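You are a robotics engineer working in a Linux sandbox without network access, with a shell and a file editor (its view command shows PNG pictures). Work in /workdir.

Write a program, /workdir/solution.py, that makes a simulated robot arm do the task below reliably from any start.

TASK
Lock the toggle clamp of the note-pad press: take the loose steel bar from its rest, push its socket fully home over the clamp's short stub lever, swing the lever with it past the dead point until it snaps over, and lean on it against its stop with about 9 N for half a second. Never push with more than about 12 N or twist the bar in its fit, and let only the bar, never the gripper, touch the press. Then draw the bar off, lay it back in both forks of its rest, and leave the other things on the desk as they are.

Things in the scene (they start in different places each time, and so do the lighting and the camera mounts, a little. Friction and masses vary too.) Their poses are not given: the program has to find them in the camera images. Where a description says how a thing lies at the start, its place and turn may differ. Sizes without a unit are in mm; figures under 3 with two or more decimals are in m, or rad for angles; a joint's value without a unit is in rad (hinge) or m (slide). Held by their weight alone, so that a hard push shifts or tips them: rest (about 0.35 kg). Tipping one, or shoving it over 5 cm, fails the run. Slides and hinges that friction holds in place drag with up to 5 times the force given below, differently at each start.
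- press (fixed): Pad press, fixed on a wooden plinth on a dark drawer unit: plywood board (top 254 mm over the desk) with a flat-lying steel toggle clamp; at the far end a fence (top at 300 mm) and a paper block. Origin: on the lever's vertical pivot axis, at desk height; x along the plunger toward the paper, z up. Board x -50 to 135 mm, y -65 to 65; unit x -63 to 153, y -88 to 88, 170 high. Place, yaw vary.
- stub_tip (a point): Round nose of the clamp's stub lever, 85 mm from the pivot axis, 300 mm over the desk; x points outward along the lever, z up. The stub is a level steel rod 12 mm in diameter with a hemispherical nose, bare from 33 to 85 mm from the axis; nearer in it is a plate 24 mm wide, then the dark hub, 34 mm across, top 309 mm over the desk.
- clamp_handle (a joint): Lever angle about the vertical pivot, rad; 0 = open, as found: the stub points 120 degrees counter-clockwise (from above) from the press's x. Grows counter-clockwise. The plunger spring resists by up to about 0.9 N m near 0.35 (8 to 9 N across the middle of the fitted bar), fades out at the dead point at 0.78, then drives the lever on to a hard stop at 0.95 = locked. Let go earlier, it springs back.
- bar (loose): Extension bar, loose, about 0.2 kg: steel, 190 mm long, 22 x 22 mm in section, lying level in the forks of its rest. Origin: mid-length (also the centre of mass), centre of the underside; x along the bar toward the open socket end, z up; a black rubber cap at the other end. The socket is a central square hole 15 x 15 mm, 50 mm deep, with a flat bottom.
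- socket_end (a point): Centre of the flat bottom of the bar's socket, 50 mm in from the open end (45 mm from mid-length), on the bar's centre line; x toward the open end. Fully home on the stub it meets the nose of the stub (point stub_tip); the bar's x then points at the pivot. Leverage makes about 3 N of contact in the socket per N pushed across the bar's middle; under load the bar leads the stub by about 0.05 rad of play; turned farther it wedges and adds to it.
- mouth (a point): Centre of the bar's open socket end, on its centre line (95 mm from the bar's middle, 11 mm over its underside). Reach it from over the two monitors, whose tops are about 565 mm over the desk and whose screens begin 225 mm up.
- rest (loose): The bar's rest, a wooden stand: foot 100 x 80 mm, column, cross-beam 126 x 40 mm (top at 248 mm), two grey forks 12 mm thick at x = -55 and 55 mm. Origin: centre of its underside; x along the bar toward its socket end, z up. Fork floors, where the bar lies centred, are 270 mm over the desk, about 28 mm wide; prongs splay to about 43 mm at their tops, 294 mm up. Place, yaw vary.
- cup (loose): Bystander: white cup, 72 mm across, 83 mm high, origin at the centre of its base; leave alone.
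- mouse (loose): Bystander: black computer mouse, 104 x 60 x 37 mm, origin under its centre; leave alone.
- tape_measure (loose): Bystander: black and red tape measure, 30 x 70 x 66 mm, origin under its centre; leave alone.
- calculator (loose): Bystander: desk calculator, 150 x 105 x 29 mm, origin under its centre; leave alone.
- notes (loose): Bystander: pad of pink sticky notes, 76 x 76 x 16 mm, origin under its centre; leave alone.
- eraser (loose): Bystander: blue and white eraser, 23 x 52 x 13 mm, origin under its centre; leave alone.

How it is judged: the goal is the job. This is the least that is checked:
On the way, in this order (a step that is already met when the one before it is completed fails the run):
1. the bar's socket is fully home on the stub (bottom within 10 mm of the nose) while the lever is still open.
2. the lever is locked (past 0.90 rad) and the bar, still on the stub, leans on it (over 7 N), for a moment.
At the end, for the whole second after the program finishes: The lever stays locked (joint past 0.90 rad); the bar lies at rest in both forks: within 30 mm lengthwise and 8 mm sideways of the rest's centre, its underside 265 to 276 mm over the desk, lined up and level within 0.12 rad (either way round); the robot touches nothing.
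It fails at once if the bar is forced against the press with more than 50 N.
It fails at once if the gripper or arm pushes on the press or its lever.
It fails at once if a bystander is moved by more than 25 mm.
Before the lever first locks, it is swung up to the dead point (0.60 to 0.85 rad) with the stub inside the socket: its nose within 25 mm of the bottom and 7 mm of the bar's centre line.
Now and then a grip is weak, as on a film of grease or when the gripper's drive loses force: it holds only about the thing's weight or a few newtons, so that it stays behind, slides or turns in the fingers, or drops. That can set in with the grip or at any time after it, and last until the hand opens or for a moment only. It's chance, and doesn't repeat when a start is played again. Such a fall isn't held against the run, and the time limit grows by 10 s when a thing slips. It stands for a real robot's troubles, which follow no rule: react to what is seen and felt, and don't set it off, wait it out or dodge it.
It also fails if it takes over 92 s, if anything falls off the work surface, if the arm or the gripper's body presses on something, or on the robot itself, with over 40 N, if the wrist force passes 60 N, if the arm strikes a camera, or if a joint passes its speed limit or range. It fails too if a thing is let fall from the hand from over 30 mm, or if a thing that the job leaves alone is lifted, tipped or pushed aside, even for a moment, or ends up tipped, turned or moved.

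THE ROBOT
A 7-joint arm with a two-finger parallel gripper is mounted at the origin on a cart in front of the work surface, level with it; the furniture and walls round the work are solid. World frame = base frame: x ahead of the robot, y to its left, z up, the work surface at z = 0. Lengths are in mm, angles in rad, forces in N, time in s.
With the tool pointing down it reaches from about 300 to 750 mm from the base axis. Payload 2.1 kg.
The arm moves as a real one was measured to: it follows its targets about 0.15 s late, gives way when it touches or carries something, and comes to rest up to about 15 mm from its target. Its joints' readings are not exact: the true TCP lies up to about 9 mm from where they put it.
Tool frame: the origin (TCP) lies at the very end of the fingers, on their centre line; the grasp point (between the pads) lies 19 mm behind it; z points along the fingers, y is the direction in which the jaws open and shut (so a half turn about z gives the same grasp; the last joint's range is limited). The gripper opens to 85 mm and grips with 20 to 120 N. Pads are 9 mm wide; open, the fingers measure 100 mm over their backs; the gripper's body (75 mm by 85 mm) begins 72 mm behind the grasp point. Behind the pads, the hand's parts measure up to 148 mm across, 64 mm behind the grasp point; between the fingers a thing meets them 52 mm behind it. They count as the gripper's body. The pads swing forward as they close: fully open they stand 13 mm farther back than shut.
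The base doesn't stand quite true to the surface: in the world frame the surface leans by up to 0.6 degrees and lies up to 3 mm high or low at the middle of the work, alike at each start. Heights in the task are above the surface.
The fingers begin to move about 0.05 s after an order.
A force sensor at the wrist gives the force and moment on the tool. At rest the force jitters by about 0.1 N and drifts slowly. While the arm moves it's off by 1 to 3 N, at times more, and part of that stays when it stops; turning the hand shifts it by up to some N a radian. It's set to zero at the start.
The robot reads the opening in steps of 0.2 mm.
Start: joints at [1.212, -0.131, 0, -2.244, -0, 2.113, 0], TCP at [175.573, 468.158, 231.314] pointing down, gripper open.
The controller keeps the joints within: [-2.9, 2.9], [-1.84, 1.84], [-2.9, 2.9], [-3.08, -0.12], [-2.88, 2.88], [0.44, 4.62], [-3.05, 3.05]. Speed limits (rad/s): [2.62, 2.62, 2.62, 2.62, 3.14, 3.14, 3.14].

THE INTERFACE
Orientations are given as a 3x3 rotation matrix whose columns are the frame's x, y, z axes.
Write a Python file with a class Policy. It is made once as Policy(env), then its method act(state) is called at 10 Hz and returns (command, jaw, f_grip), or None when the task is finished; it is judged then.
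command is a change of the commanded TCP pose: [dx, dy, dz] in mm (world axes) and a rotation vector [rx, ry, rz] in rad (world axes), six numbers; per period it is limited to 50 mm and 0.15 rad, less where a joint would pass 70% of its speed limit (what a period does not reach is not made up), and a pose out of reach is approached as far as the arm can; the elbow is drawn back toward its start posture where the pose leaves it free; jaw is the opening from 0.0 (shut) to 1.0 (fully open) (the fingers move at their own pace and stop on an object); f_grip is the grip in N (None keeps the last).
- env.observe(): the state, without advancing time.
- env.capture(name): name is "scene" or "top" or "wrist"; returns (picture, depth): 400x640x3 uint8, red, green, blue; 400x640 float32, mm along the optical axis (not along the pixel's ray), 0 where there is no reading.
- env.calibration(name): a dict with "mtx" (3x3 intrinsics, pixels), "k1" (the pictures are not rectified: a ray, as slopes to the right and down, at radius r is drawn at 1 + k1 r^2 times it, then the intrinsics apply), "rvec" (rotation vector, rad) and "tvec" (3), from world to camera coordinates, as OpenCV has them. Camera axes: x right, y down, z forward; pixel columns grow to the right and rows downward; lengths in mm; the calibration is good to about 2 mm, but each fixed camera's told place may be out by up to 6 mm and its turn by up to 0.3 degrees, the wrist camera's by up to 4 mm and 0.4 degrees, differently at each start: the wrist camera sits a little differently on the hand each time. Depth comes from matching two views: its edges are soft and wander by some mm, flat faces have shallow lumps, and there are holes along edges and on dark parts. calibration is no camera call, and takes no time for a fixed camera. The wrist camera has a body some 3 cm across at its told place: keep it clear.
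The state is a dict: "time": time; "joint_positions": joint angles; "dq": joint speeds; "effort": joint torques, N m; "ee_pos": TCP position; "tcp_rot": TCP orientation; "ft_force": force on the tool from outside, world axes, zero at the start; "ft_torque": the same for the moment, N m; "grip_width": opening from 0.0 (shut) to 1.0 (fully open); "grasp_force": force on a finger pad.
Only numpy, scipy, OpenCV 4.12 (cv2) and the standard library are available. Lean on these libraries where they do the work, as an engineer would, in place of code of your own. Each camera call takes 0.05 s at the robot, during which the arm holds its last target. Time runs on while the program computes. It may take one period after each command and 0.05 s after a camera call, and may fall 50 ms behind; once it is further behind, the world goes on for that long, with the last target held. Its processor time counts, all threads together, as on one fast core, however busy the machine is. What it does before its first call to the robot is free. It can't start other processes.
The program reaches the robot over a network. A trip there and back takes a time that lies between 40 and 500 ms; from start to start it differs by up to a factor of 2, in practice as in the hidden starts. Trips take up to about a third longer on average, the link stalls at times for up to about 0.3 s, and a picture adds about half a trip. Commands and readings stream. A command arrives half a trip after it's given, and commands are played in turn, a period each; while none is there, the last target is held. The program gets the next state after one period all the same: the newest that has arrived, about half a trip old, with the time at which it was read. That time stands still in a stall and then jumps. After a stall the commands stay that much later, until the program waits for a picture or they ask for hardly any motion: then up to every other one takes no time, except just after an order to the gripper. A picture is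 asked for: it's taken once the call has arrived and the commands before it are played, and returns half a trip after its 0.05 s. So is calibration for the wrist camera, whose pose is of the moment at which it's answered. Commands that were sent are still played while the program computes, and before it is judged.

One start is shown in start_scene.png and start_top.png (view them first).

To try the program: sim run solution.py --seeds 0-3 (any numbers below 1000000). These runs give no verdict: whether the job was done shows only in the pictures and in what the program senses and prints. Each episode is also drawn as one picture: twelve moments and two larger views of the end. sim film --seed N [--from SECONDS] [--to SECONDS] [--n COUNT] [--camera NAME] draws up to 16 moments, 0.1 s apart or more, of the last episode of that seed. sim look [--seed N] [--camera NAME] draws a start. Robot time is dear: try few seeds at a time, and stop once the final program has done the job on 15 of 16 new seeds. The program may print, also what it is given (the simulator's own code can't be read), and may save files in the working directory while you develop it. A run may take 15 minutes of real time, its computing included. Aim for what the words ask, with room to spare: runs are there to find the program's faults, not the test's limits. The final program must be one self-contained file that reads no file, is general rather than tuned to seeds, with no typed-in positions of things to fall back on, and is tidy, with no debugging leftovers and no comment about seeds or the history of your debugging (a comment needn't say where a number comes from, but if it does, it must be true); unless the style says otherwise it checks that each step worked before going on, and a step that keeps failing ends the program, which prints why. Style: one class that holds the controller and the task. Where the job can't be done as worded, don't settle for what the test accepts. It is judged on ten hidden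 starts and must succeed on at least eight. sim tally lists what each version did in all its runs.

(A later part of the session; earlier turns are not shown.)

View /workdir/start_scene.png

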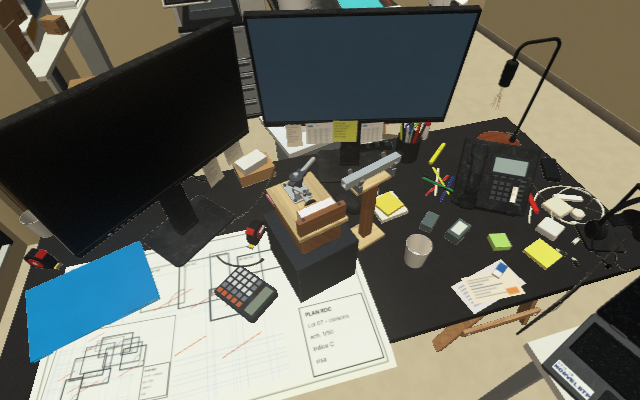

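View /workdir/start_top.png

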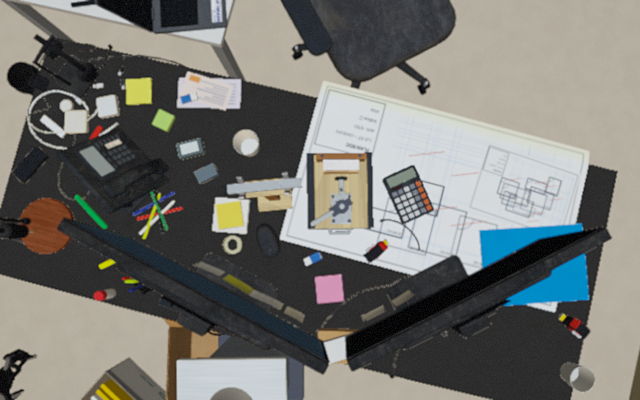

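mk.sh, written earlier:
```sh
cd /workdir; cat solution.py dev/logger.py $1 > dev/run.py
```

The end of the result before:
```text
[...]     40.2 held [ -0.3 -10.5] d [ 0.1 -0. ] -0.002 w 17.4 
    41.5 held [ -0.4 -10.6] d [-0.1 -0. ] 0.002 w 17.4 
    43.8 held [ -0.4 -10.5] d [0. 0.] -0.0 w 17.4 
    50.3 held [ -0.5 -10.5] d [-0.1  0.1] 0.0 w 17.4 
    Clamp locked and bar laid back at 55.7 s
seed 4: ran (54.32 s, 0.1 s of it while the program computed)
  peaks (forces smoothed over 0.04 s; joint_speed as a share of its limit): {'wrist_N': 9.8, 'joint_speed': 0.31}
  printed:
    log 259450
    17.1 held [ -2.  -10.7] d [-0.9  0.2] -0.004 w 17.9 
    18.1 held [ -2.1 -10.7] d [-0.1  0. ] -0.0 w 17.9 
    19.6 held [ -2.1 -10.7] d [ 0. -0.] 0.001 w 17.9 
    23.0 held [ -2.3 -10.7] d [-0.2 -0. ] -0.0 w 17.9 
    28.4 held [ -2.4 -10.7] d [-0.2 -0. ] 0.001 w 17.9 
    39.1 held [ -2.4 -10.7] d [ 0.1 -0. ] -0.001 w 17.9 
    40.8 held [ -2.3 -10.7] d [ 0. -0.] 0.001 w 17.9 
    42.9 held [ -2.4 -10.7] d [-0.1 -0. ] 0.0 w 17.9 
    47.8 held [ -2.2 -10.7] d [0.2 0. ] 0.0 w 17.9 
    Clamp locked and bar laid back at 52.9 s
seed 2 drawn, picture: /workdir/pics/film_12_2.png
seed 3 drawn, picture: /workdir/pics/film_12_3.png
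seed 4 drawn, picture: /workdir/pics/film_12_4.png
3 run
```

```bash
cd /workdir; python3 dev/show.py 264428; python3 dev/show.py 264428 27.5 41.5 2 | cut -c1-160; cat > dev/sumr.py <<'E'
import sys,pickle,glob,os;sys.path.insert(0,'/workdir');sys.path.insert(0,'/workdir/dev')
from solution import *
from kin import clear2
np.set_printoptions(precision=2,suppress=True,linewidth=200)
for f in sorted(glob.glob('/workdir/data/r*.pkl'),key=os.path.getmtime)[-int(sys.argv[1]):]:
    d=pickle.load(open(f,'rb'));L=d['log'];S=[l for l in L if l['ph'].endswith('swing')];P=[l for l in L if l['ph'].endswith('push_on')];O=[l for l in L if l['ph'].endswith('slide_off')]
    s='%s T%.0f piv %s %.2f rest %s %.2f clr %s'%(f[15:-4],L[-1]['st']['time'],d['lever'][:2,3].round(),heading(d['lever']),d['rest'][:3,3].round(),heading(d['rest']),np.min([clear2(l['st']['joint_positions']) for l in L[::2]],0))
    if P: s+=' | on: side %.1f gap %.1f'%(max(np.linalg.norm((l['F']@l['lever'][:3,:3])[1:]) for l in P),P[-1]['lr'][1])
    if S:
        ac=np.array([l['F']@(l['lever']@pose(yaw=l['lr'][0]))[:3,1] for l in S]);a=np.array([l['lr'] for l in S])
        s+=' | sw %.1fs pk %.1f lean %.1f |F| %.1f ang %.2f gap %.1f Mz %.2f/%.2f'%(len(S)/10,-ac[a[:,0]<.85].min(),-ac[-7:].mean(),max(np.linalg.norm(l['F']) for l in S),a[-1,0],a[:,1].max(),max(abs(l['M'][2]) for l in S),S[-1]['M'][2])
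    if O: s+=' | off %.1f'%max(np.linalg.norm(l['F']) for l in O)
    print(s)
E
python3 dev/sumr.py 3
```

```text
  0.0 cross_monitors/move                                  n=60 maxF  4.2 Mz 0.00 clr [ 55 121 138]
  6.4 find_stub/settle                                     n= 1 maxF  3.1 Mz 0.00 clr [ 50 121 184]
  6.5 find_stub/settle/halt                                n=10 maxF  3.1 Mz 0.00 clr [ 46 119 186]
  7.5 find_stub/move                                       n= 7 maxF  1.2 Mz 0.00 clr [ 46 118 169]
  8.5 find_stub/settle                                     n= 3 maxF  1.2 Mz 0.00 clr [ 54 118 138]
  8.8 find_stub/settle/halt                                n= 4 maxF  0.8 Mz 0.00 clr [ 49 106 130]
  9.2 find_bar/move                                        n=21 maxF  1.6 Mz 0.00 clr [ 34 103 131]
 11.6 find_bar/settle                                      n= 9 maxF  0.9 Mz 0.00 clr [ 27 141 220]
 12.5 find_bar/settle/halt                                 n= 5 maxF  0.7 Mz 0.00 clr [ 28 143 219]
 13.0 take_and_fit/take/grip/move                          n=11 maxF  1.1 Mz 0.00 clr [ 15 119 210]
 14.2 take_and_fit/take/grip/halt                          n= 5 maxF  1.1 Mz 0.00 clr [ 11 111 204]
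 14.7 take_and_fit/take/grip/move                          n=10 maxF  0.9 Mz 0.00 clr [  1 107 204]
 15.8 take_and_fit/take/grip/settle                        n= 3 maxF  0.6 Mz 0.00 clr [ -2 107 204]
 16.1 take_and_fit/take/grip/settle/halt                   n= 2 maxF  0.4 Mz 0.00 clr [ -2 107 204]
 16.3 take_and_fit/take/grip/wait                          n= 7 maxF  1.2 Mz 0.00 clr [ -2 107 204]
 17.0 take_and_fit/take/move                               n= 5 maxF  2.0 Mz 0.02 clr [ -2 107 205]
 17.7 take_and_fit/take/halt                               n= 4 maxF  2.3 Mz 0.02 clr [ -2 107 205]
 18.1 take_and_fit/take/move                               n=11 maxF  2.6 Mz 0.02 clr [  1 107 204]
 19.3 take_and_fit/take/halt                               n= 3 maxF  2.0 Mz 0.01 clr [ 19 113 203]
 19.6 take_and_fit/move                                    n=24 maxF  2.8 Mz 0.04 clr [21 54 89]
 22.2 take_and_fit/settle                                  n=18 maxF  3.2 Mz 0.02 clr [ 8 47 89]
 24.0 take_and_fit/settle/halt                             n= 3 maxF  2.1 Mz 0.00 clr [10 53 96]
 24.3 take_and_fit/seat/push_on/settle/halt                n= 2 maxF  2.0 Mz 0.00 clr [11 53 96]
 24.6 take_and_fit/seat/push_on                            n=45 maxF  3.5 Mz 0.03 clr [11 53 96]
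 29.1 lock/swing                                           n=82 maxF  8.8 Mz 0.28 clr [14 51 81]
 37.4 lock/unload                                          n=23 maxF  8.5 Mz 0.34 clr [15 51 81]
 39.7 lock/unload/halt                                     n= 3 maxF  1.1 Mz 0.11 clr [17 55 95]
 40.0 draw_off/slide_off                                   n= 8 maxF  1.4 Mz 0.13 clr [17 48 84]
 41.0 draw_off/slide_off/halt                              n= 4 maxF  0.8 Mz 0.04 clr [15 44 75]
 41.4 draw_off/slide_off                                   n=18 maxF  1.0 Mz 0.03 clr [ 7 33 47]
 43.3 draw_off/slide_off/halt                              n= 3 maxF  0.8 Mz 0.03 clr [ 6 29 43]
 43.6 put_back/return_to_rest/move                         n=42 maxF  1.2 Mz 0.04 clr [ 5 28 41]
 48.0 put_back/return_to_rest/settle                       n=19 maxF  0.8 Mz 0.02 clr [ 17 115 203]
 49.9 put_back/return_to_rest/settle/halt                  n= 3 maxF  0.5 Mz 0.01 clr [ 19 114 204]
 50.1 put_back/return_to_rest/lay_down/move                n=13 maxF  0.7 Mz 0.01 clr [  3 108 205]
 51.6 put_back/return_to_rest/lay_down/settle              n= 1 maxF  0.4 Mz 0.00 clr [  1 108 206]
 51.7 put_back/return_to_rest/lay_down/settle/halt         n= 4 maxF  0.4 Mz 0.01 clr [  1 107 205]
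 52.1 put_back/return_to_rest/lay_down                     n=16 maxF  1.4 Mz 0.02 clr [ -2 106 204]
 53.7 put_back/return_to_rest/lay_down/release             n= 4 maxF  2.6 Mz 0.04 clr [ -3 106 204]
 54.1 put_back/move                                        n= 9 maxF  2.2 Mz 0.01 clr [ -3 107 205]
 55.0 put_back/halt                                        n= 6 maxF  2.0 Mz 0.01 clr [ 22 114 203]
 55.6 end                                                  n= 1 maxF  1.8 Mz 0.00 clr [ 26 117 204]
 27.5 push_on    a 0.004 g  21.4 m [73.57 -0.65  0.17] r [-0.13 -0.09 -0.42] F [-0.05 -0.20 -0.53] M [ 0.06  0.02 -0.02] u [ 2.20  0.06 -0.07] w 17.4 gf 101
 27.7 push_on    a 0.005 g  17.0 m [77.99 -0.71  0.12] r [-0.13 -0.08 -0.47] F [ 0.80 -0.29 -0.22] M [ 0.08  0.24 -0.01] u [2.20 0.06 0.00] w 17.4 gf 101
 27.9 push_on    a 0.005 g  12.5 m [82.55 -0.70  0.05] r [-0.13 -0.10 -0.48] F [ 0.18  0.12 -0.23] M [-0.04  0.05 -0.01] u [2.20 0.06 0.02] w 17.4 gf 101
 28.1 push_on    a 0.005 g   7.9 m [87.08 -0.73  0.07] r [-0.13 -0.10 -0.53] F [ 0.11 -0.22 -0.35] M [ 0.07  0.05 -0.02] u [ 2.20  0.07 -0.02] w 17.4 gf 101
 28.3 push_on    a 0.006 g   3.4 m [91.59 -0.74  0.15] r [-0.13 -0.10 -0.54] F [ 0.15 -0.15 -0.16] M [ 0.05  0.06 -0.01] u [1.00 0.10 0.02] w 17.4 gf 101
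 28.5 push_on    a 0.007 g  -0.2 m [95.20 -0.87 -0.12] r [-0.22 -0.00 -0.66] F [-1.32  0.40  0.02] M [-0.03  0.03  0.02] u [1.00 0.22 0.09] w 17.4 gf 101
 28.7 push_on    a 0.008 g  -0.3 m [95.27 -0.88 -0.55] r [-0.51  0.40 -0.65] F [-1.90  0.24 -0.19] M [-0.06 -0.04  0.01] u [ 1.00  0.24 -0.07] w 17.4 gf 101
 28.9 push_on    a 0.008 g  -0.4 m [95.44 -0.86 -0.59] r [-0.59  0.54 -0.62] F [-2.99  0.35 -0.01] M [-0.08 -0.02  0.01] u [0.60 0.25 0.04] w 17.4 gf 101
 29.1 swing      a 0.008 g  -0.5 m [95.46 -0.85 -0.64] r [-0.54  0.58 -0.60] F [-3.86  0.42 -0.13] M [-0.05 -0.03  0.02] u [-0.37 -2.20  0.00] w 17.4 gf 101
 29.4 swing      a 0.009 g  -0.5 m [95.53 -0.78 -0.68] r [-0.51  0.59 -0.50] F [-4.61  0.35  0.21] M [-0.11 -0.06  0.00] u [-0.56 -2.20  0.00] w 17.4 gf 101
 29.6 swing      a 0.019 g  -0.7 m [95.69  0.41 -1.03] r [-0.33  0.80  1.11] F [-6.04  0.53  0.92] M [-0.02 -0.09  0.04] u [-0.91 -2.20  0.11] w 17.4 gf 101
 29.8 swing      a 0.033 g  -0.8 m [95.72  1.79 -1.34] r [-0.08  1.08  3.07] F [-5.85  0.53  0.44] M [-0.01 -0.06  0.01] u [-0.87 -2.20  0.00] w 17.4 gf 101
 30.0 swing      a 0.056 g  -0.7 m [95.50  1.65 -1.21] r [0.24 1.18 3.77] F [-2.38  2.92 -0.44] M [-0.14 -0.02 -0.05] u [-0.00 -2.20  0.00] w 17.4 gf 101
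 30.2 swing      a 0.086 g  -0.6 m [95.49  3.64 -0.86] r [0.59 1.26 3.83] F [ 0.45  3.08 -1.46] M [ 0.02  0.15 -0.08] u [ 0.71 -2.20 -0.24] w 17.4 gf 101
 30.4 swing      a 0.112 g  -0.6 m [95.55  3.94 -0.74] r [1.01 1.10 4.14] F [ 0.88  3.29 -1.38] M [-0.03  0.27 -0.17] u [ 0.82 -2.20 -0.22] w 17.4 gf 101
 30.6 swing      a 0.138 g  -0.7 m [95.60  4.06 -0.56] r [1.08 0.77 4.27] F [ 0.04  3.52 -0.93] M [ 0.05  0.16 -0.21] u [ 0.61 -2.20 -0.11] w 17.4 gf 101
 30.8 swing      a 0.165 g  -0.8 m [95.70  4.08 -0.49] r [0.80 0.53 4.29] F [-0.53  4.06 -0.34] M [ 0.04  0.14 -0.23] u [ 0.46 -2.20  0.00] w 17.4 gf 101
 31.0 swing      a 0.190 g  -0.9 m [95.76  4.12 -0.44] r [0.60 0.40 4.34] F [-0.61  4.70 -0.58] M [ 0.03  0.23 -0.24] u [ 0.44 -2.20 -0.02] w 17.4 gf 101
 31.2 swing      a 0.217 g  -0.9 m [95.84  4.04 -0.40] r [0.55 0.29 4.26] F [-1.23  5.16 -0.71] M [ 0.06  0.11 -0.23] u [ 0.29 -2.20 -0.05] w 17.4 gf 101
 31.4 swing      a 0.243 g  -0.9 m [95.85  4.05 -0.36] r [0.56 0.20 4.27] F [-0.90  5.98 -0.53] M [-0.03  0.25 -0.21] u [ 0.37 -2.20 -0.01] w 17.4 gf 101
 31.6 swing      a 0.269 g  -1.0 m [95.94  3.99 -0.33] r [0.58 0.09 4.20] F [-1.01  6.10 -0.46] M [ 0.11  0.23 -0.22] u [ 0.34 -2.20  0.00] w 17.4 gf 101
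 31.8 swing      a 0.295 g  -1.1 m [95.97  3.99 -0.31] r [0.58 0.04 4.20] F [-1.14  6.67 -0.86] M [ 0.08  0.22 -0.23] u [ 0.31 -2.20 -0.09] w 17.4 gf 101
 32.0 swing      a 0.322 g  -1.1 m [96.02  3.96 -0.32] r [0.58 0.02 4.17] F [-1.45  6.99 -0.32] M [ 0.12  0.16 -0.22] u [ 0.23 -2.20  0.00] w 17.4 gf 101
 32.2 swing      a 0.349 g  -1.2 m [96.09  3.90 -0.32] r [0.57 0.00 4.10] F [-1.28  7.47 -0.59] M [ 0.13  0.21 -0.20] u [ 0.27 -2.20 -0.02] w 17.4 gf 101
 32.4 swing      a 0.377 g  -1.2 m [96.08  3.81 -0.41] r [0.52 0.00 4.01] F [-1.66  7.70  0.05] M [ 0.16  0.09 -0.19] u [ 0.18 -2.20  0.00] w 17.4 gf 101
 32.6 swing      a 0.407 g  -1.2 m [96.14  3.64 -0.35] r [ 0.49 -0.02  3.84] F [-1.13  8.32 -0.00] M [ 0.09  0.20 -0.14] u [ 0.31 -2.14  0.00] w 17.4 gf 101
 32.8 swing      a 0.437 g  -1.2 m [96.14  3.53 -0.38] r [ 0.44 -0.03  3.72] F [-1.34  8.51 -0.01] M [ 0.11  0.09 -0.11] u [ 0.24 -1.99  0.00] w 17.4 gf 101
 33.0 swing      a 0.468 g  -1.2 m [96.16  3.39 -0.41] r [ 0.39 -0.04  3.57] F [-0.90  8.75 -0.24] M [ 0.06  0.18 -0.07] u [ 0.33 -1.80  0.00] w 17.4 gf 101
 33.2 swing      a 0.499 g  -1.3 m [96.21  3.21 -0.37] r [ 0.31 -0.05  3.38] F [-1.21  8.76  0.05] M [ 0.04  0.10 -0.03] u [ 0.25 -1.79  0.00] w 17.4 gf 101
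 33.4 swing      a 0.531 g  -1.2 m [96.16  3.05 -0.46] r [ 0.24 -0.03  3.21] F [-0.75  8.13 -0.22] M [0.18 0.20 0.01] u [ 0.41 -2.20  0.00] w 17.4 gf 101
 33.6 swing      a 0.566 g  -1.2 m [96.19  2.85 -0.39] r [ 0.19 -0.05  3.01] F [-1.57  8.61  0.11] M [-0.00 -0.04  0.07] u [ 0.17 -1.91  0.00] w 17.4 gf 101
 33.8 swing      a 0.604 g  -1.2 m [96.15  2.61 -0.50] r [ 0.22 -0.04  2.75] F [-1.27  8.40  0.28] M [-0.00  0.02  0.11] u [ 0.27 -2.08  0.00] w 17.4 gf 101
 34.0 swing      a 0.640 g  -1.2 m [96.16  2.51 -0.48] r [ 0.18 -0.10  2.65] F [-0.68  7.05  0.29] M [0.28 0.15 0.10] u [ 0.42 -2.20  0.00] w 17.4 gf 101
 34.2 swing      a 0.679 g  -1.2 m [96.13  2.35 -0.46] r [ 0.11 -0.20  2.48] F [-0.78  7.15 -0.36] M [0.11 0.04 0.16] u [ 0.40 -2.20  0.00] w 17.4 gf 101
 34.4 swing      a 0.720 g  -1.1 m [96.08  2.17 -0.29] r [ 0.06 -0.38  2.28] F [-0.45  6.13 -0.29] M [ 0.23 -0.02  0.18] u [ 0.48 -2.20  0.00] w 17.4 gf 101
 34.6 swing      a 0.763 g  -1.0 m [96.02  2.04  0.06] r [-0.05 -0.61  2.14] F [ 0.59  5.56 -1.52] M [0.15 0.13 0.20] u [ 0.74 -2.20 -0.26] w 17.4 gf 101
 34.8 swing      a 0.806 g  -0.8 m [95.75  1.87  0.60] r [-0.18 -0.85  1.97] F [ 0.64  4.61 -0.77] M [0.18 0.05 0.22] u [ 0.76 -2.20 -0.07] w 17.4 gf 101
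 35.0 swing      a 0.853 g  -0.2 m [95.20  1.41  0.93] r [-0.39 -1.03  1.48] F [ 0.07  3.39 -0.52] M [ 0.09 -0.12  0.16] u [ 0.61 -2.20 -0.01] w 17.4 gf 101
 35.2 swing      a 0.917 g   1.3 m [93.65 -1.11  0.15] r [-0.97 -0.85 -1.17] F [-0.13 -0.08 -0.59] M [ 0.24 -0.02 -0.01] u [ 0.49 -1.50 -0.02] w 17.4 gf 101
 35.4 swing      a 0.967 g   0.4 m [94.53 -2.11 -0.38] r [-1.00 -0.75 -2.22] F [-0.54  1.15 -0.03] M [ 0.14 -0.12  0.09] u [ 0.39 -1.50  0.00] w 17.4 gf 101
 35.6 swing      a 0.984 g  -1.2 m [96.20 -0.70 -1.21] r [-0.72 -0.75 -0.74] F [-3.04  3.77  1.32] M [ 0.27 -0.12  0.20] u [-0.25 -1.37  0.21] w 17.4 gf 101
 35.8 swing      a 0.998 g  -1.3 m [96.27  0.95 -1.14] r [-0.41 -0.72  1.00] F [-3.01  4.80  0.86] M [ 0.22 -0.09  0.25] u [-0.28 -0.93  0.09] w 17.4 gf 101
 36.0 swing      a 1.009 g  -1.3 m [96.25  2.40 -1.33] r [ 0.04 -0.34  2.52] F [-2.87  6.10  0.97] M [ 0.18 -0.19  0.04] u [-0.27 -0.72  0.12] w 17.4 gf 101
 36.2 swing      a 1.014 g  -1.2 m [96.19  3.22 -1.56] r [ 0.34 -0.03  3.38] F [-2.71  6.97  0.75] M [ 0.15 -0.27 -0.19] u [-0.26 -0.41  0.06] w 17.4 gf 101
 36.4 swing      a 1.016 g  -1.2 m [96.15  3.53 -1.54] r [ 0.40 -0.02  3.72] F [-2.32  7.40  0.76] M [ 0.16 -0.29 -0.28] u [-0.16 -0.44  0.06] w 17.4 gf 101
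 36.6 swing      a 1.016 g  -1.2 m [96.13  3.54 -1.54] r [ 0.40 -0.02  3.72] F [-2.16  7.78  0.82] M [ 0.12 -0.29 -0.25] u [-0.14 -0.26  0.08] w 17.4 gf 101
 36.8 swing      a 1.016 g  -1.2 m [96.13  3.50 -1.50] r [ 0.40 -0.03  3.69] F [-1.95  8.11  0.61] M [ 0.10 -0.29 -0.23] u [-0.09 -0.19  0.03] w 17.4 gf 101
 37.0 swing      a 1.016 g  -1.2 m [96.12  3.48 -1.49] r [ 0.40 -0.03  3.67] F [-1.66  8.24  0.59] M [ 0.11 -0.24 -0.23] u [-0.02 -0.19  0.02] w 17.4 gf 101
 37.2 swing      a 1.016 g  -1.2 m [96.10  3.48 -1.52] r [ 0.40 -0.02  3.67] F [-1.67  8.35  0.56] M [ 0.10 -0.26 -0.23] u [-0.03 -0.11  0.01] w 17.4 gf 101
 37.4 unload     a 1.017 g  -1.2 m [96.11  3.48 -1.49] r [ 0.41 -0.03  3.66] F [-1.55  8.28  0.60] M [ 0.13 -0.24 -0.24] u [-0.26  2.50  0.02] w 17.4 gf 101
 37.6 unload     a 1.017 g  -1.2 m [96.14  3.46 -1.45] r [ 0.40 -0.04  3.64] F [-1.44  8.41  0.56] M [ 0.11 -0.22 -0.22] u [-0.23  2.50  0.02] w 17.4 gf 101
 37.8 unload     a 1.011 g  -1.2 m [96.21  2.10 -1.65] r [0.26 0.05 2.21] F [-2.85  6.37  1.72] M [ 0.26 -0.26  0.17] u [-0.59  2.50  0.30] w 17.4 gf 101
 38.0 unload     a 0.998 g  -1.2 m [96.16  0.41 -1.99] r [0.11 0.28 0.43] F [-3.55  5.13  2.81] M [ 0.20 -0.28  0.29] u [-0.72  2.05  0.58] w 17.4 gf 101
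 38.2 unload     a 0.983 g  -1.1 m [96.13 -1.27 -1.63] r [-0.12  0.45 -1.34] F [-3.23  3.25  0.75] M [ 0.32 -0.17  0.20] u [-0.56  1.30  0.06] w 17.4 gf 101
 38.4 unload     a 0.972 g  -1.2 m [96.12 -2.44 -1.34] r [-0.31  0.57 -2.57] F [-3.09  2.82 -0.21] M [ 0.27 -0.14  0.19] u [-0.51  1.13  0.00] w 17.4 gf 101
 38.6 unload     a 0.965 g  -1.0 m [95.97 -2.90 -1.16] r [-0.42  0.59 -3.06] F [-1.46  1.98 -0.25] M [ 0.32 -0.00  0.23] u [-0.09  1.00  0.00] w 17.4 gf 101
 38.8 unload     a 0.955 g  -0.9 m [95.84 -3.01 -0.42] r [-0.55  0.52 -3.17] F [-0.37  1.56 -0.55] M [ 0.30 -0.03  0.18] u [ 0.18  1.00 -0.01] w 17.4 gf 101
 39.0 unload     a 0.949 g  -0.6 m [95.59 -3.17  0.37] r [-0.66  0.43 -3.34] F [ 0.01  1.34 -0.06] M [ 0.27 -0.06  0.16] u [0.28 1.00 0.00] w 17.4 gf 101
 39.2 unload     a 0.941 g  -0.5 m [95.42 -3.36  0.59] r [-0.75  0.42 -3.53] F [ 0.25  1.29 -0.13] M [ 0.24 -0.00  0.14] u [0.34 1.00 0.00] w 17.4 gf 101
 39.4 unload     a 0.934 g  -0.5 m [95.42 -3.58  0.57] r [-0.84  0.43 -3.77] F [ 0.02  1.33 -0.17] M [0.24 0.03 0.13] u [0.28 1.00 0.00] w 17.4 gf 101
 39.6 unload     a 0.928 g  -0.5 m [95.39 -3.83  0.57] r [-0.91  0.44 -4.03] F [-0.60  1.48  0.23] M [ 0.17 -0.11  0.13] u [0.13 1.00 0.00] w 17.4 gf 101
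 39.8 halt       a 0.918 g  -0.6 m [95.54 -4.00  0.76] r [-0.68  0.29 -4.21] F [-0.56  0.67 -0.18] M [ 0.29 -0.12  0.09] u [0.00 0.00 0.00] w 17.4 gf 101
 40.0 slide_off  a 0.914 g  -0.8 m [95.66 -4.25  0.77] r [-0.56  0.37 -4.47] F [-0.50  0.22 -0.18] M [ 0.33 -0.11  0.13] u [-2.50  0.02 -0.00] w 17.4 gf 101
 40.4 slide_off  a 0.914 g  -0.7 m [95.58 -4.21  0.76] r [-0.56  0.37 -4.43] F [ 0.45 -0.33 -0.22] M [ 0.34 -0.05  0.08] u [-2.50 -0.15  0.00] w 17.4 gf 101
 40.6 slide_off  a 0.911 g   2.0 m [92.95 -4.07  1.18] r [-0.51  0.45 -4.28] F [ 0.17 -1.03 -0.06] M [ 0.37 -0.11  0.00] u [-2.50 -1.36 -0.30] w 17.4 gf 101
 40.8 slide_off  a 0.915 g   8.7 m [86.18 -4.24  1.18] r [-0.30  0.76 -4.47] F [-0.52  0.46  0.27] M [ 0.19 -0.21  0.04] u [-2.50 -0.99 -0.22] w 17.4 gf 101
 41.0 halt       a 0.930 g  15.8 m [79.07 -3.86  0.58] r [ 0.33  1.03 -4.07] F [0.36 0.00 0.20] M [0.29 0.05 0.02] u [0.00 0.00 0.00] w 17.4 gf 101
 41.2 halt       a 0.940 g  19.7 m [75.19 -3.35  0.59] r [ 0.49  0.64 -3.53] F [-0.10 -0.43 -0.26] M [ 0.31 -0.05 -0.01] u [0.00 0.00 0.00] w 17.4 gf 101
 41.4 slide_off  a 0.941 g  20.1 m [74.82 -3.15  1.01] r [ 0.37  0.13 -3.32] F [ 0.01 -0.37 -0.26] M [ 0.25 -0.02 -0.02] u [-2.50  0.03 -0.00] w 17.4 gf 101
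259450 T53 piv [ 599. -326.] 1.88 rest [ 645. -153.  283.] -1.50 clr [-7.  7. 27.] | on: side 0.8 gap -0.8 | sw 8.5s pk 8.4 lean 8.1 |F| 8.6 ang 1.04 gap 2.8 Mz 0.39/-0.27 | off 3.2
253210 T53 piv [ 611. -363.] 1.89 rest [ 665. -174.  285.] -1.54 clr [ 2. 28. 51.] | on: side 0.8 gap -1.1 | sw 8.2s pk 7.4 lean 8.7 |F| 9.6 ang 1.01 gap 1.5 Mz 0.39/-0.31 | off 1.9
264428 T56 piv [ 602. -365.] 2.02 rest [692. -69. 288.] -1.50 clr [-3. 28. 41.] | on: side 0.7 gap -0.4 | sw 8.2s pk 8.8 lean 8.2 |F| 8.8 ang 1.02 gap 1.5 Mz 0.28/-0.22 | off 1.4
```

```bash
cd /workdir; PYTHONPATH=dev python3 - <<'E'
from ed import *
rep("LOCKED_ANGLE = 0.95\n","LOCKED_ANGLE = 0.95\nOVER_ANGLE = 0.88             # the bar's angle at which the lever is surely past its dead point\n")
rep("TRIES = 3\n","HANG_GAP = 20.0               # this near home the stub bears the bar with little droop\nTRIES = 3\n")
rep("GRIP_DEPTH = 11.0 ","SPARE_TILT = 0.1              # how much more or less the hand may lean\nGRIP_DEPTH = 11.0 ")
rep("        self.jaw = 1.0\n","        self.jaw = 1.0\n        self.held = self.gripped = BAR_IN_HAND\n        self.gripping = self.slipped = False\n")
rep("roll=np.pi)\n\n\nclass","roll=np.pi)\nBAR_IN_HAND = np.linalg.inv(HAND_ON_BAR)\n\n\nclass")
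rep("def wrap(angle):",'''def pitch_of(frame):
    return -np.arcsin(frame[2, 0])


def wrap(angle):''')
between("    def take_and_fit","    # ------------------------------------------------------------------ seeing",'''    def take_and_fit(self):
        yield from self.repeat(self.take, "the bar keeps slipping as it is lifted")
        ready = self.on_stub(0, SOCKET_DEPTH + STAND_OFF)
        yield from self.move(self.carrying(ready))
        self.check_grip()
        if self.grip_usable():
            yield from self.move(self.holding(ready), speed=80)
            if (yield from self.seat(0)):
                return True
            yield from self.slide_off(0)
        yield from self.return_to_rest()
        return False

    def take(self):
        """Grip the bar in its forks and lift it, looking whether it comes along."""
        yield from self.grip(self.rest)
        for rise in (12, CARRY_RISE):
            yield from self.move(self.holding(pose(rise * UP) @ self.rest), speed=70)
            yield from self.wait(0.1)
            self.check_grip()
            if self.slipped:
                yield from self.halt()
                yield from self.lay_down()
                return False
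        return True

    def seat(self, angle):
        """Push the socket home with a sound grip. If it misses the nose, try to either side."""
        for aim in ((0, 0), (0, 4), (0, -4), (4, 0), (-4, 0)):
            home = yield from self.push_on(angle, aim)
            self.check_grip()
            if home and not self.slipped:
                return True
            if self.slipped and self.on_the_stub():
                yield from self.regrip(angle)
            elif not self.grip_usable():
                return False
            elif self.gap > HANG_GAP:
                yield from self.slide_off(angle)
        return False

    def lock(self):
        leaned = yield from self.swing()
        angle = LOCKED_ANGLE if self.angle > OVER_ANGLE else 0
        yield from self.ease_to(angle)
        self.check_grip()
        if not self.on_the_stub():
            raise RuntimeError("the bar has come off the stub")
        if self.slipped:
            yield from self.regrip(angle)
            if not leaned and not (yield from self.seat(angle)):
                raise RuntimeError("the bar would not go home again")
        return leaned

    def draw_off(self):
        """Pull the bar off in two stages, so that a slip is seen while the stub still bears it."""
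        for gap in (HANG_GAP - 4, SOCKET_DEPTH + STAND_OFF):
            yield from self.slide_off(LOCKED_ANGLE, gap)
            self.check_grip()
            if self.slipped and self.on_the_stub():
                yield from self.regrip(LOCKED_ANGLE)
                return False
        return self.gap > SOCKET_DEPTH + 2

    def put_back(self):
        if not self.gripping:
            yield from self.repeat(self.take, "the bar keeps slipping as it is lifted")
        yield from self.return_to_rest()
        yield from self.move(self.rest @ pose((0, 0, 60)) @ HAND_ON_BAR, speed=120)
        yield from self.halt()
        x, y, z, *turn = twist(np.linalg.inv(self.rest) @ self.see_bar(self.rest), np.eye(4))
        return abs(x) < 15 and abs(y) < 6 and abs(z) < 4 and np.linalg.norm(turn) < 0.07

    # ------------------------------------------------------------------ handling the bar

    def grip(self, expected):
        """Close the fingers on the middle of the bar, which lies or hangs about where expected."""
        for _ in range(TRIES):
            yield from self.release()
            if np.linalg.norm(expected[:3, 3] - self.tool[:3, 3]) > 60:
                yield from self.move(pose(30 * UP) @ expected @ HAND_ON_BAR, speed=100)
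            yield from self.halt()
            bar = self.see_bar(expected)
            goal = pose(bar[:3, 3], heading(bar), np.clip(pitch_of(bar), -SPARE_TILT, SPARE_TILT)) @ HAND_ON_BAR
            yield from self.move(goal, speed=50)
            yield from self.settle(goal, 1.2)
            self.jaw = 0.0
            yield from self.wait(0.7)
            if 13 < self.width < 25:    # the fingers flex, so the 22 mm bar reads narrower
                self.held = np.linalg.inv(self.tool) @ bar
                self.check_grip()
                self.gripped, self.gripping, self.slipped = self.held, True, False
                return
        raise RuntimeError("the fingers do not close on the bar")

    def release(self):
        self.jaw, self.gripping = JAW_OPEN / JAW_SPAN, False
        for _ in range(15):
            if self.width > JAW_OPEN - 3:
                return
            yield self.send(np.zeros(6))
        raise RuntimeError("the fingers do not open")

    def regrip(self, angle):
        """Leave the bar hanging on the stub, as far home as it will go, and take it anew."""
        if self.gap > HANG_GAP and self.grip_usable():
            yield from self.push_on(angle)
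            self.check_grip()
        yield from self.grip(self.bar)

    def return_to_rest(self):
        yield from self.move(self.carrying(self.bar), self.carrying(self.rest))
        self.check_grip()
        yield from self.lay_down()

    def lay_down(self):
        """Lower the bar until the forks take its weight, and let go."""
        if self.bar[2, 3] > self.rest[2, 3] + 3:
            goal = self.carrying(self.rest, rise=6)
            yield from self.move(goal, speed=60)
            yield from self.settle(goal, 1.5)
            self.tare()
            for _ in range(50):
                if self.force[2] > 1.5 or self.bar[2, 3] < self.rest[2, 3] - 3:
                    break
                command = self.servo(self.holding(self.rest))
                command[2] = -1.0
                yield self.send(command)
        yield from self.release()

    # ------------------------------------------------------------------ working on the stub

    def on_stub(self, angle, gap=0.0):
        """The bar's pose with the lever at an angle and a gap between nose and socket bottom."""
        return self.lever @ pose(yaw=angle) @ pose((HOME_RADIUS + gap, 0, 0), np.pi)

    @property
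    def angle(self):
        """The angle of the bar's middle about the pivot."""
        x, y, _ = within(self.lever, self.bar[:3, 3])
        return np.arctan2(y, x)

    @property
    def gap(self):
        """How far the bar is from home."""
        return np.linalg.norm(self.bar[:3, 3] - self.lever[:3, 3]) - HOME_RADIUS

    @property
    def mouth(self):
        return (self.bar @ [BAR_HALF_LENGTH, 0, 0, 1])[:3]

    def on_the_stub(self):
        return np.linalg.norm(self.mouth - self.lever[:3, 3]) < STUB_LENGTH - 8

    def slide(self, line, aim, advance):
        """One period along the stub. A socket wall that is felt moves the aim away from it."""
        side_force = dead_zone((self.force @ line[:3, :3])[1:], 1.0)
        offset = within(line, self.mouth)[1:]
        felt = side_force != 0
        aim[felt] = np.clip(offset + np.sign(side_force), -6, 6)[felt]
        command = self.servo(self.holding(line @ pose((-self.gap, *aim))))
        give = 0.25 * side_force * (offset * np.sign(side_force) < 6)
        across = np.clip(command[:3] @ line[:3, 1:3] + give, -2.5, 2.5)
        command[:3] = line[:3, :3] @ np.r_[advance, across]
        return self.send(command)

    def push_on(self, angle, aim=(0, 0)):
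        """Slide the socket over the stub until it bears; True if that is at the bottom."""
        line = self.on_stub(angle)
        aim = np.array(aim, float) * (self.gap > SOCKET_DEPTH)
        if self.gap > SOCKET_DEPTH:
            yield from self.settle(self.holding(line @ pose((-SOCKET_DEPTH - STAND_OFF, *aim))), 1.5)
            self.check_grip()
            if not self.grip_usable():
                return False
            yield from self.settle(self.holding(line @ pose((-SOCKET_DEPTH - STAND_OFF, *aim))), 1.5)
            self.tare()
        bearing = 0
        for _ in range(100):
            push = -self.force @ line[:3, 0]
            bearing = bearing + 1 if push > SEAT_FORCE - 1 else 0
            if bearing >= (2 if self.gap < 5 else 10) or self.gap < -6:
                break
            pace = 2.2 if 6 < self.gap < SOCKET_DEPTH - 4 else 1.2
            yield self.slide(line, aim, np.clip(0.6 * (SEAT_FORCE - push), -1, pace))
        return abs(self.gap) < 5 and bearing > 0

    def slide_off(self, angle, gap=SOCKET_DEPTH + STAND_OFF):
        """Draw the bar back along the stub until there is the given gap."""
        line, aim = self.on_stub(angle), np.zeros(2)
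        for _ in range(100):
            left = gap - self.gap + self.under_way()[:3] @ line[:3, 0]
            if left < 1 and self.gap > gap - 4:
                return
            pull = self.force @ line[:3, 0]
            yield self.slide(line, aim, -np.clip(0.5 * (8 - pull), -1, np.clip(0.6 * left, 0.3, 2.5)))
        raise RuntimeError("the bar is stuck on the stub")

    def turn(self, advance):
        """One period round the pivot. The bar is kept lightly pressed home and level; in yaw and,
        a little, in height it gives way, so that it is not twisted in its fit."""
        line = self.on_stub(self.angle)
        inward, _, upward = self.force @ line[:3, :3]
        height = within(line, self.bar[:3, 3])[2]
        press = 0.1 * advance + 0.25 * (inward + KEEP_FORCE) + 0.3 * np.clip(dead_zone(self.gap + 0.5, 2.5), -5, 2)
        lift = 0.25 * dead_zone(upward, 0.5) - 0.3 * dead_zone(height, 2.0)
        command = self.servo(self.holding(line))
        command[:3] = line[:3, :3] @ [press, -advance, lift]
        command[5] = np.clip(dead_zone(wrap(heading(line) - heading(self.bar)), 0.08), -0.02, 0.02)
        command[5] += advance / HOME_RADIUS + 0.025 * dead_zone(self.moment_on_bar[2], 0.02)
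        return self.send(command)

    def push_across(self):
        """The force across the bar now, and once the commands under way have been played."""
        across = self.on_stub(self.angle)[:3, 1]
        push = self.force @ across
        return push, push - STIFFNESS * self.under_way()[:3] @ across

    def swing(self):
        """Swing the lever over its dead point and lean on the stop; True if that was felt."""
        leaning = 0
        for _ in range(160):
            push, coming = self.push_across()
            if self.angle > LOCKED_ANGLE + 0.18 or self.width > 2 * BAR_HALF_WIDTH + 4:
                return False
            if self.angle < OVER_ANGLE:
                advance = np.clip(0.8 * (MAX_FORCE - push), -1, 2.2)
            else:
                lack = LEAN_FORCE - coming
                advance = np.clip(0.6 * lack + 0.3 * np.tanh(2 * lack), -1.5, 1.5)
                leaning = leaning + self.fresh if -0.8 < push - LEAN_FORCE < 1.2 else 0
            if leaning > 6:
                return self.angle > LOCKED_ANGLE
            yield self.turn(advance)
        return False

    def ease_to(self, angle):
        """Go with the lever to where it rests by itself, and centre the bar in its play."""
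        for _ in range(80):
            if self.angle < angle + 0.15:
                break
            yield self.turn(-np.clip(0.8 * (MAX_FORCE + self.push_across()[0]), 0, 3))
        line, aim = self.on_stub(angle), np.zeros(2)
        for _ in range(30):
            if abs(self.push_across()[0]) < 1.5 and abs(self.angle - angle) < 0.04:
                break
            yield self.slide(line, aim, 0.25 * self.force @ line[:3, 0])
        yield from self.halt()

''')
rep('''            face = face @ pose((0, shift, rise), yaw, -climb)
''','''            face = face @ pose((0, shift, rise), yaw, -climb)
        if not 18 < np.sqrt(12) * y[top].std() < 26:
            return None
''')
rep("pose(bar[:3, 3], heading(bar), -np.arcsin(bar[2, 0]))","pose(bar[:3, 3], heading(bar), pitch_of(bar))")
between("    def slipped(self):","    # ------------------------------------------------------------------ feeling",'''    def check_grip(self):
        """Measure the bar's place in the hand anew, and note if it has moved since it was gripped."""
        for _ in range(TRIES):
            seen = self.fit_bar(self.wrist_cloud()[0], self.held, side=6, height=70)
            if seen is not None:
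                self.held = pose((seen[0, 3], 0, seen[2, 3]), 0, pitch_of(seen), np.pi)
                change = twist(self.held, self.gripped)
                self.slipped |= np.linalg.norm(change[:3]) > 2.5 or abs(change[4]) > 0.04
                return
        raise RuntimeError("the bar has dropped out of the hand, and the monitors bar the way to the desk")

    def grip_usable(self):
        change = twist(self.held, BAR_IN_HAND)
        return abs(change[0]) < 20 and abs(change[2]) < 10 and abs(change[4]) < SPARE_TILT + 0.05

''')
rep('''        self.wrench = np.r_''','''        self.slipped |= self.gripping and state["grasp_force"] < GRIP_FORCE / 3
        self.wrench = np.r_''')
between("    def holding(self","    def send(",'''    def holding(self, bar):
        """The tool pose that brings the held bar to a pose, as far as the hand may lean."""
        excess = dead_zone(twist(self.held, BAR_IN_HAND)[4], SPARE_TILT)
        return bar @ pose(pitch=-excess) @ np.linalg.inv(self.held)

    def carrying(self, place, rise=CARRY_RISE):
        """The tool pose that holds the bar over a place, its lower end a rise over the fork floors."""
        bar = pose((*place[:2, 3], self.rest[2, 3] + rise), heading(place))
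        dip = BAR_HALF_LENGTH * abs((self.holding(bar) @ self.held)[2, 0])
        return self.holding(pose(dip * UP) @ bar)

''')
rep('''        for _ in range(25):
            if np.abs(twist(goal, self.tool) / UNIT).max() < tolerance and np.abs(self.error(goal) / UNIT).max() < 1.5 * tolerance:
                break
''','''        for _ in range(25):
            if np.abs(np.array([twist(goal, self.tool), self.error(goal) / 1.5]) / UNIT).max() < tolerance:
                break
''')
E
python3 - <<'E'
s=open('/workdir/dev/logger.py').read()
s=s.replace("h=hasattr(s,'held')","h=s.gripped is not BAR_IN_HAND").replace("s.lever_reading() if h","(s.angle,s.gap) if h")
s=s[:s.index("    def slipped")]+'''    def check_grip(s):
        was=s.slipped
        _Base.check_grip(s); c=twist(s.held,s.gripped)
        if s.slipped and s.gripping: print('%.1f SLIP'%s.time,s.log[-1]['ph'],'d',c[[0,2]].round(1),c[4].round(3),'w %.1f gap %.1f'%(s.width,s.gap))
'''
open('/workdir/dev/logger.py','w').write(s)
E
cat > dev/probe.py <<'E'

_L=Policy
class Policy(_L):
    def task(s):
        s.calibrate(); s.survey()
        yield from s.cross_monitors(); yield from s.find_stub()
        for name,bar in (('draw',s.on_stub(.95,60)),('ready',s.on_stub(0,60)),('rest',s.rest@pose((-115,0,0)))):
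            G=bar@HAND_ON_BAR
            yield from s.move(pose((*s.tool[:2,3],360),heading(s.tool),roll=np.pi),pose(65*UP)@G)
            yield from s.move(pose(25*UP)@G); yield from s.settle(pose(25*UP)@G,2)
            E=[]
            for i in range(75):
                c=s.servo(G);c[2]=-.8;yield s.send(c)
                st=s.log[-1]['st'];E.append(st['effort'][1])
                if i>14 and E[-1]-np.mean(E[-9:-4])>2.0: break
            print(name,i,'below goal',G[2,3]-s.tool[2,3],np.round(E[-14:],1),list(st['joint_positions'].round(4)))
            yield s.send(np.r_[0,0,12,0,0,0.]);yield from s.halt()
E
sh dev/mk.sh dev/probe.py; sim run dev/run.py --seeds 4
```

```text
seed 4: ran (47.36 s)
  peaks (forces smoothed over 0.04 s; joint_speed as a share of its limit): {'wrist_N': 1.08, 'joint_speed': 0.37}
  printed:
    log 259450
    draw 74 below goal 17.37891875829098 [-25.9 -25.7 -25.5 -25.2 -25.  -24.7 -24.5 -24.2 -23.9 -23.7 -23.4 -23.1
     -22.9 -22.6] [np.float64(-0.5344), np.float64(-0.1205), np.float64(-0.0206), np.float64(-2.1116), np.float64(-0.0261), np.float64(1.9277), np.float64(-0.2618)]
    ready 74 below goal 31.845679046370833 [-32.9 -32.9 -32.9 -32.9 -33.  -33.  -33.  -33.  -33.  -33.  -33.  -33.1
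     -33.  -33.1] [np.float64(-0.32), np.float64(0.046), np.float64(0.0258), np.float64(-1.9586), np.float64(0.0763), np.float64(1.9768), np.float64(0.9046)]
    rest 69 below goal 21.719317590769435 [-40.  -40.  -40.  -40.  -40.  -40.  -39.8 -39.5 -39.2 -38.9 -38.5 -38.2
     -37.8 -37.5] [np.float64(-0.1488), np.float64(0.2508), np.float64(0.0456), np.float64(-1.7196), np.float64(0.0822), np.float64(1.9776), np.float64(1.3198)]
seed 4 drawn, picture: /workdir/pics/film_13_4.png
1 run
```

```bash
cd /workdir/dev; cat > pr.py <<'E'
import pickle;from kin import *
np.set_printoptions(precision=1,suppress=True,linewidth=200)
L=pickle.load(open('../data/r259450.pkl','rb'))['log']
for l in L[100::4]:
    st=l['st']
    if st['ee_pos'][2]<300: print(round(st['time'],1),st['ee_pos'],st['effort'][:4],clear2(st['joint_positions']))
print('run seed4 earlier min was -7')
E
python3 pr.py; cat > k5.py <<'E'
import sys;sys.path.insert(0,'..')
from solution import *
from kin import ik,clear2
qs=np.array([-0.34,0.42,-0.13,-1.08,0.17,1.37,0.79])
for piv,h in(((599,-326,297),1.88),((590,-325,297),2.05),((595,-370,297),2.1),((635,-370,300),1.85)):
  for t in (.1,.14,.18):
    H=pose((0,0,-11),pitch=t,roll=np.pi);o=[]
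    for a,g,roll in((0,62,0),(0,0,0),(.5,0,0),(.95,0,0),(.95,62,0),(.95,62,.1),(.95,62,-.1)):
        G=pose(piv,h)@pose(yaw=a)@pose((130+g,0,0),np.pi,roll=roll)@H;o.append(clear2(ik(G[:3,3],G[:3,:3],qs,0))[:2].astype(int).tolist())
    for r in (((692,-69,285),-1.5),((663,-130,283),-1.26),((645,-153,283),-1.5)):
        G=pose(*r)@H;o.append(int(clear2(ik(G[:3,3],G[:3,:3],qs,0))[0]))
    print(piv,t,o)
E
python3 k5.py
```

```text
16.0 [ 418.4 -267.7  299.2] [ -0.9 -26.9   0.9  23.5] [ 2. 13. 29.]
16.4 [ 418.3 -267.7  296.2] [ -0.9 -26.8   0.9  23.5] [-1. 11. 29.]
16.8 [ 418.5 -267.8  292.9] [ -0.9 -27.    0.9  23.5] [-3. 10. 29.]
17.2 [ 418.4 -267.7  289.7] [ -0.9 -26.9   0.9  23.5] [-6.  8. 29.]
17.6 [ 418.4 -267.8  286.5] [ -0.9 -27.    0.9  23.5] [-9.  7. 29.]
18.0 [ 418.4 -267.8  283.3] [ -0.9 -27.1   0.8  23.4] [-11.   6.  29.]
18.4 [ 418.4 -267.7  280.1] [ -0.9 -27.1   0.8  23.4] [-14.   5.  29.]
18.8 [ 418.4 -267.8  276.9] [ -0.9 -27.1   0.8  23.4] [-17.   4.  29.]
19.2 [ 418.7 -267.6  274.3] [ -0.9 -26.9   0.8  23. ] [-18.   3.  29.]
19.6 [ 419.1 -267.3  273.3] [ -0.8 -26.1   1.   22. ] [-19.   3.  29.]
20.0 [ 419.2 -267.3  272.7] [ -0.7 -25.2   1.1  20.8] [-19.   3.  29.]
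20.4 [ 419.2 -267.2  272.3] [ -0.6 -24.2   1.2  19.5] [-19.   3.  29.]
20.8 [ 419.3 -267.2  272. ] [ -0.5 -23.1   1.3  18.2] [-20.   3.  29.]
21.2 [ 419.3 -267.2  271.8] [ -0.4 -22.1   1.5  16.8] [-20.   3.  29.]
21.6 [ 419.5 -267.5  272.2] [ -0.4 -27.1   1.4  21.5] [-20.   3.  30.]
22.0 [ 420.8 -268.2  284.2] [ -1.1 -30.6   0.6  26.1] [-13.   1.  27.]
28.4 [ 541.3 -144.9  299.6] [  0.7 -32.7  -0.6  23.7] [13. 45. 97.]
28.8 [ 541.  -145.   296.6] [  0.8 -32.6  -0.6  23.6] [10. 44. 97.]
29.2 [ 541.1 -145.   293.5] [  0.7 -32.6  -0.6  23.6] [ 8. 43. 97.]
29.6 [ 541.4 -144.9  290.2] [  0.8 -32.7  -0.6  23.6] [ 6. 42. 97.]
30.0 [ 541.2 -144.8  287. ] [  0.8 -32.7  -0.6  23.6] [ 3. 41. 97.]
30.4 [ 541.3 -144.8  283.8] [  0.8 -32.7  -0.6  23.6] [ 1. 40. 97.]
30.8 [ 541.2 -144.8  280.6] [  0.8 -32.7  -0.6  23.6] [-1. 39. 97.]
31.2 [ 541.3 -144.8  277.5] [  0.7 -32.8  -0.6  23.5] [-4. 39. 97.]
31.6 [ 541.3 -144.9  274.3] [  0.8 -32.8  -0.6  23.5] [-6. 39. 97.]
32.0 [ 541.3 -144.8  271. ] [  0.7 -32.9  -0.6  23.5] [-8. 39. 97.]
32.4 [ 541.3 -144.8  267.9] [  0.8 -32.9  -0.6  23.5] [-11.  39.  97.]
32.8 [ 541.2 -144.9  264.6] [  0.8 -33.   -0.6  23.5] [-13.  38.  97.]
33.2 [ 541.3 -144.8  261.5] [  0.7 -33.   -0.6  23.4] [-15.  38.  97.]
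33.6 [ 541.3 -144.8  258.2] [  0.8 -33.1  -0.6  23.4] [-17.  38.  97.]
34.0 [ 543.6 -145.7  260.3] [  0.8 -35.4  -0.6  25. ] [-16.  38.  98.]
34.4 [ 545.  -146.1  263.9] [  0.8 -34.7  -0.6  24.8] [-14.  37.  99.]
34.8 [ 551.  -145.   277.8] [  0.9 -36.6  -0.3  26.3] [-7. 36. 99.]
37.6 [637.4 -44.1 292.8] [  0.4 -44.1   0.5  23.9] [ 11.  67. 150.]
38.0 [633.3 -45.  297. ] [  0.4 -41.4   0.   23.7] [ 12.  61. 143.]
38.4 [632.  -46.5 294.8] [  0.8 -41.4   0.1  24.3] [ 10.  59. 142.]
38.8 [632.  -46.4 294.7] [  0.8 -40.9   0.1  24.4] [ 10.  59. 141.]
39.2 [632.  -46.2 294.6] [  0.7 -39.   -0.   23.8] [ 10.  59. 141.]
39.6 [632.5 -46.4 290.6] [  0.8 -39.6  -0.   24.4] [  7.  59. 142.]
40.0 [634.  -46.7 287.8] [  0.7 -39.7  -0.   23.9] [  5.  60. 143.]
40.4 [634.  -46.6 284.6] [  0.7 -40.   -0.   23.8] [  3.  60. 143.]
40.8 [633.8 -46.9 281. ] [  0.7 -40.4  -0.   23.8] [  1.  59. 143.]
41.2 [633.4 -46.9 277.5] [  0.7 -40.5  -0.   23.8] [ -2.  58. 143.]
41.6 [633.2 -46.9 274.4] [  0.7 -40.3  -0.1  23.8] [ -4.  58. 143.]
42.0 [632.9 -47.  271.6] [  0.7 -40.   -0.1  23.8] [ -6.  58. 142.]
42.4 [632.9 -47.1 268.9] [  0.7 -39.7  -0.1  23.7] [ -8.  57. 142.]
42.8 [633.6 -47.1 265.4] [  0.7 -39.9  -0.1  23.7] [-10.  58. 143.]
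43.2 [633.3 -47.1 262.3] [  0.7 -39.9  -0.   23.7] [-12.  58. 143.]
43.6 [633.3 -47.1 258.9] [  0.7 -39.9   0.   23.7] [-14.  58. 143.]
44.0 [633.4 -46.9 255.7] [  0.6 -39.9   0.   23.7] [-16.  58. 143.]
44.4 [633.4 -46.5 252.5] [  0.6 -40.   -0.   23.7] [-18.  58. 143.]
44.8 [633.4 -46.5 249.4] [  0.6 -39.8  -0.   23.5] [-20.  58. 143.]
45.2 [633.4 -45.9 248.8] [  0.6 -38.5  -0.1  22.5] [-21.  58. 143.]
45.6 [633.3 -45.8 248.5] [  0.6 -37.1  -0.1  21.4] [-21.  58. 143.]
46.0 [634.  -46.  249.3] [  0.7 -42.1  -0.   25.4] [-20.  58. 143.]
run seed4 earlier min was -7
(599, -326, 297) 0.1 [[6, 49], [15, 95], [12, 77], [11, 72], [-5, 15], [1, 14], [-19, 8], -5, 0, 4]
(599, -326, 297) 0.14 [[10, 59], [17, 108], [16, 89], [14, 84], [0, 26], [6, 25], [-14, 20], -6, -1, 4]
(599, -326, 297) 0.18 [[12, 70], [18, 118], [19, 100], [17, 85], [4, 38], [10, 37], [-9, 31], -6, -3, 3]
(590, -325, 297) 0.1 [[0, 28], [13, 79], [10, 65], [9, 67], [-6, 11], [3, 19], [-22, 4], -5, 0, 4]
(590, -325, 297) 0.14 [[5, 39], [16, 92], [14, 77], [12, 69], [-2, 23], [7, 30], [-18, 14], -6, -1, 4]
(590, -325, 297) 0.18 [[9, 50], [18, 102], [17, 89], [14, 73], [1, 35], [10, 39], [-15, 25], -6, -3, 3]
(595, -370, 297) 0.1 [[7, 51], [17, 102], [15, 74], [14, 50], [3, 15], [11, 10], [-11, 25], -5, 0, 4]
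(595, -370, 297) 0.14 [[11, 64], [19, 109], [18, 75], [16, 56], [6, 21], [13, 16], [-8, 29], -6, -1, 4]
(595, -370, 297) 0.18 [[14, 73], [20, 107], [20, 79], [16, 63], [8, 28], [16, 23], [-6, 34], -6, -3, 3]
(635, -370, 300) 0.1 [[17, 103], [16, 140], [20, 108], [19, 83], [12, 61], [16, 50], [2, 61], -5, 0, 4]
(635, -370, 300) 0.14 [[18, 115], [16, 138], [20, 109], [20, 89], [15, 64], [19, 52], [6, 73], -6, -1, 4]
(635, -370, 300) 0.18 [[19, 127], [14, 137], [20, 113], [19, 95], [18, 66], [21, 55], [9, 76], -6, -3, 3]
```

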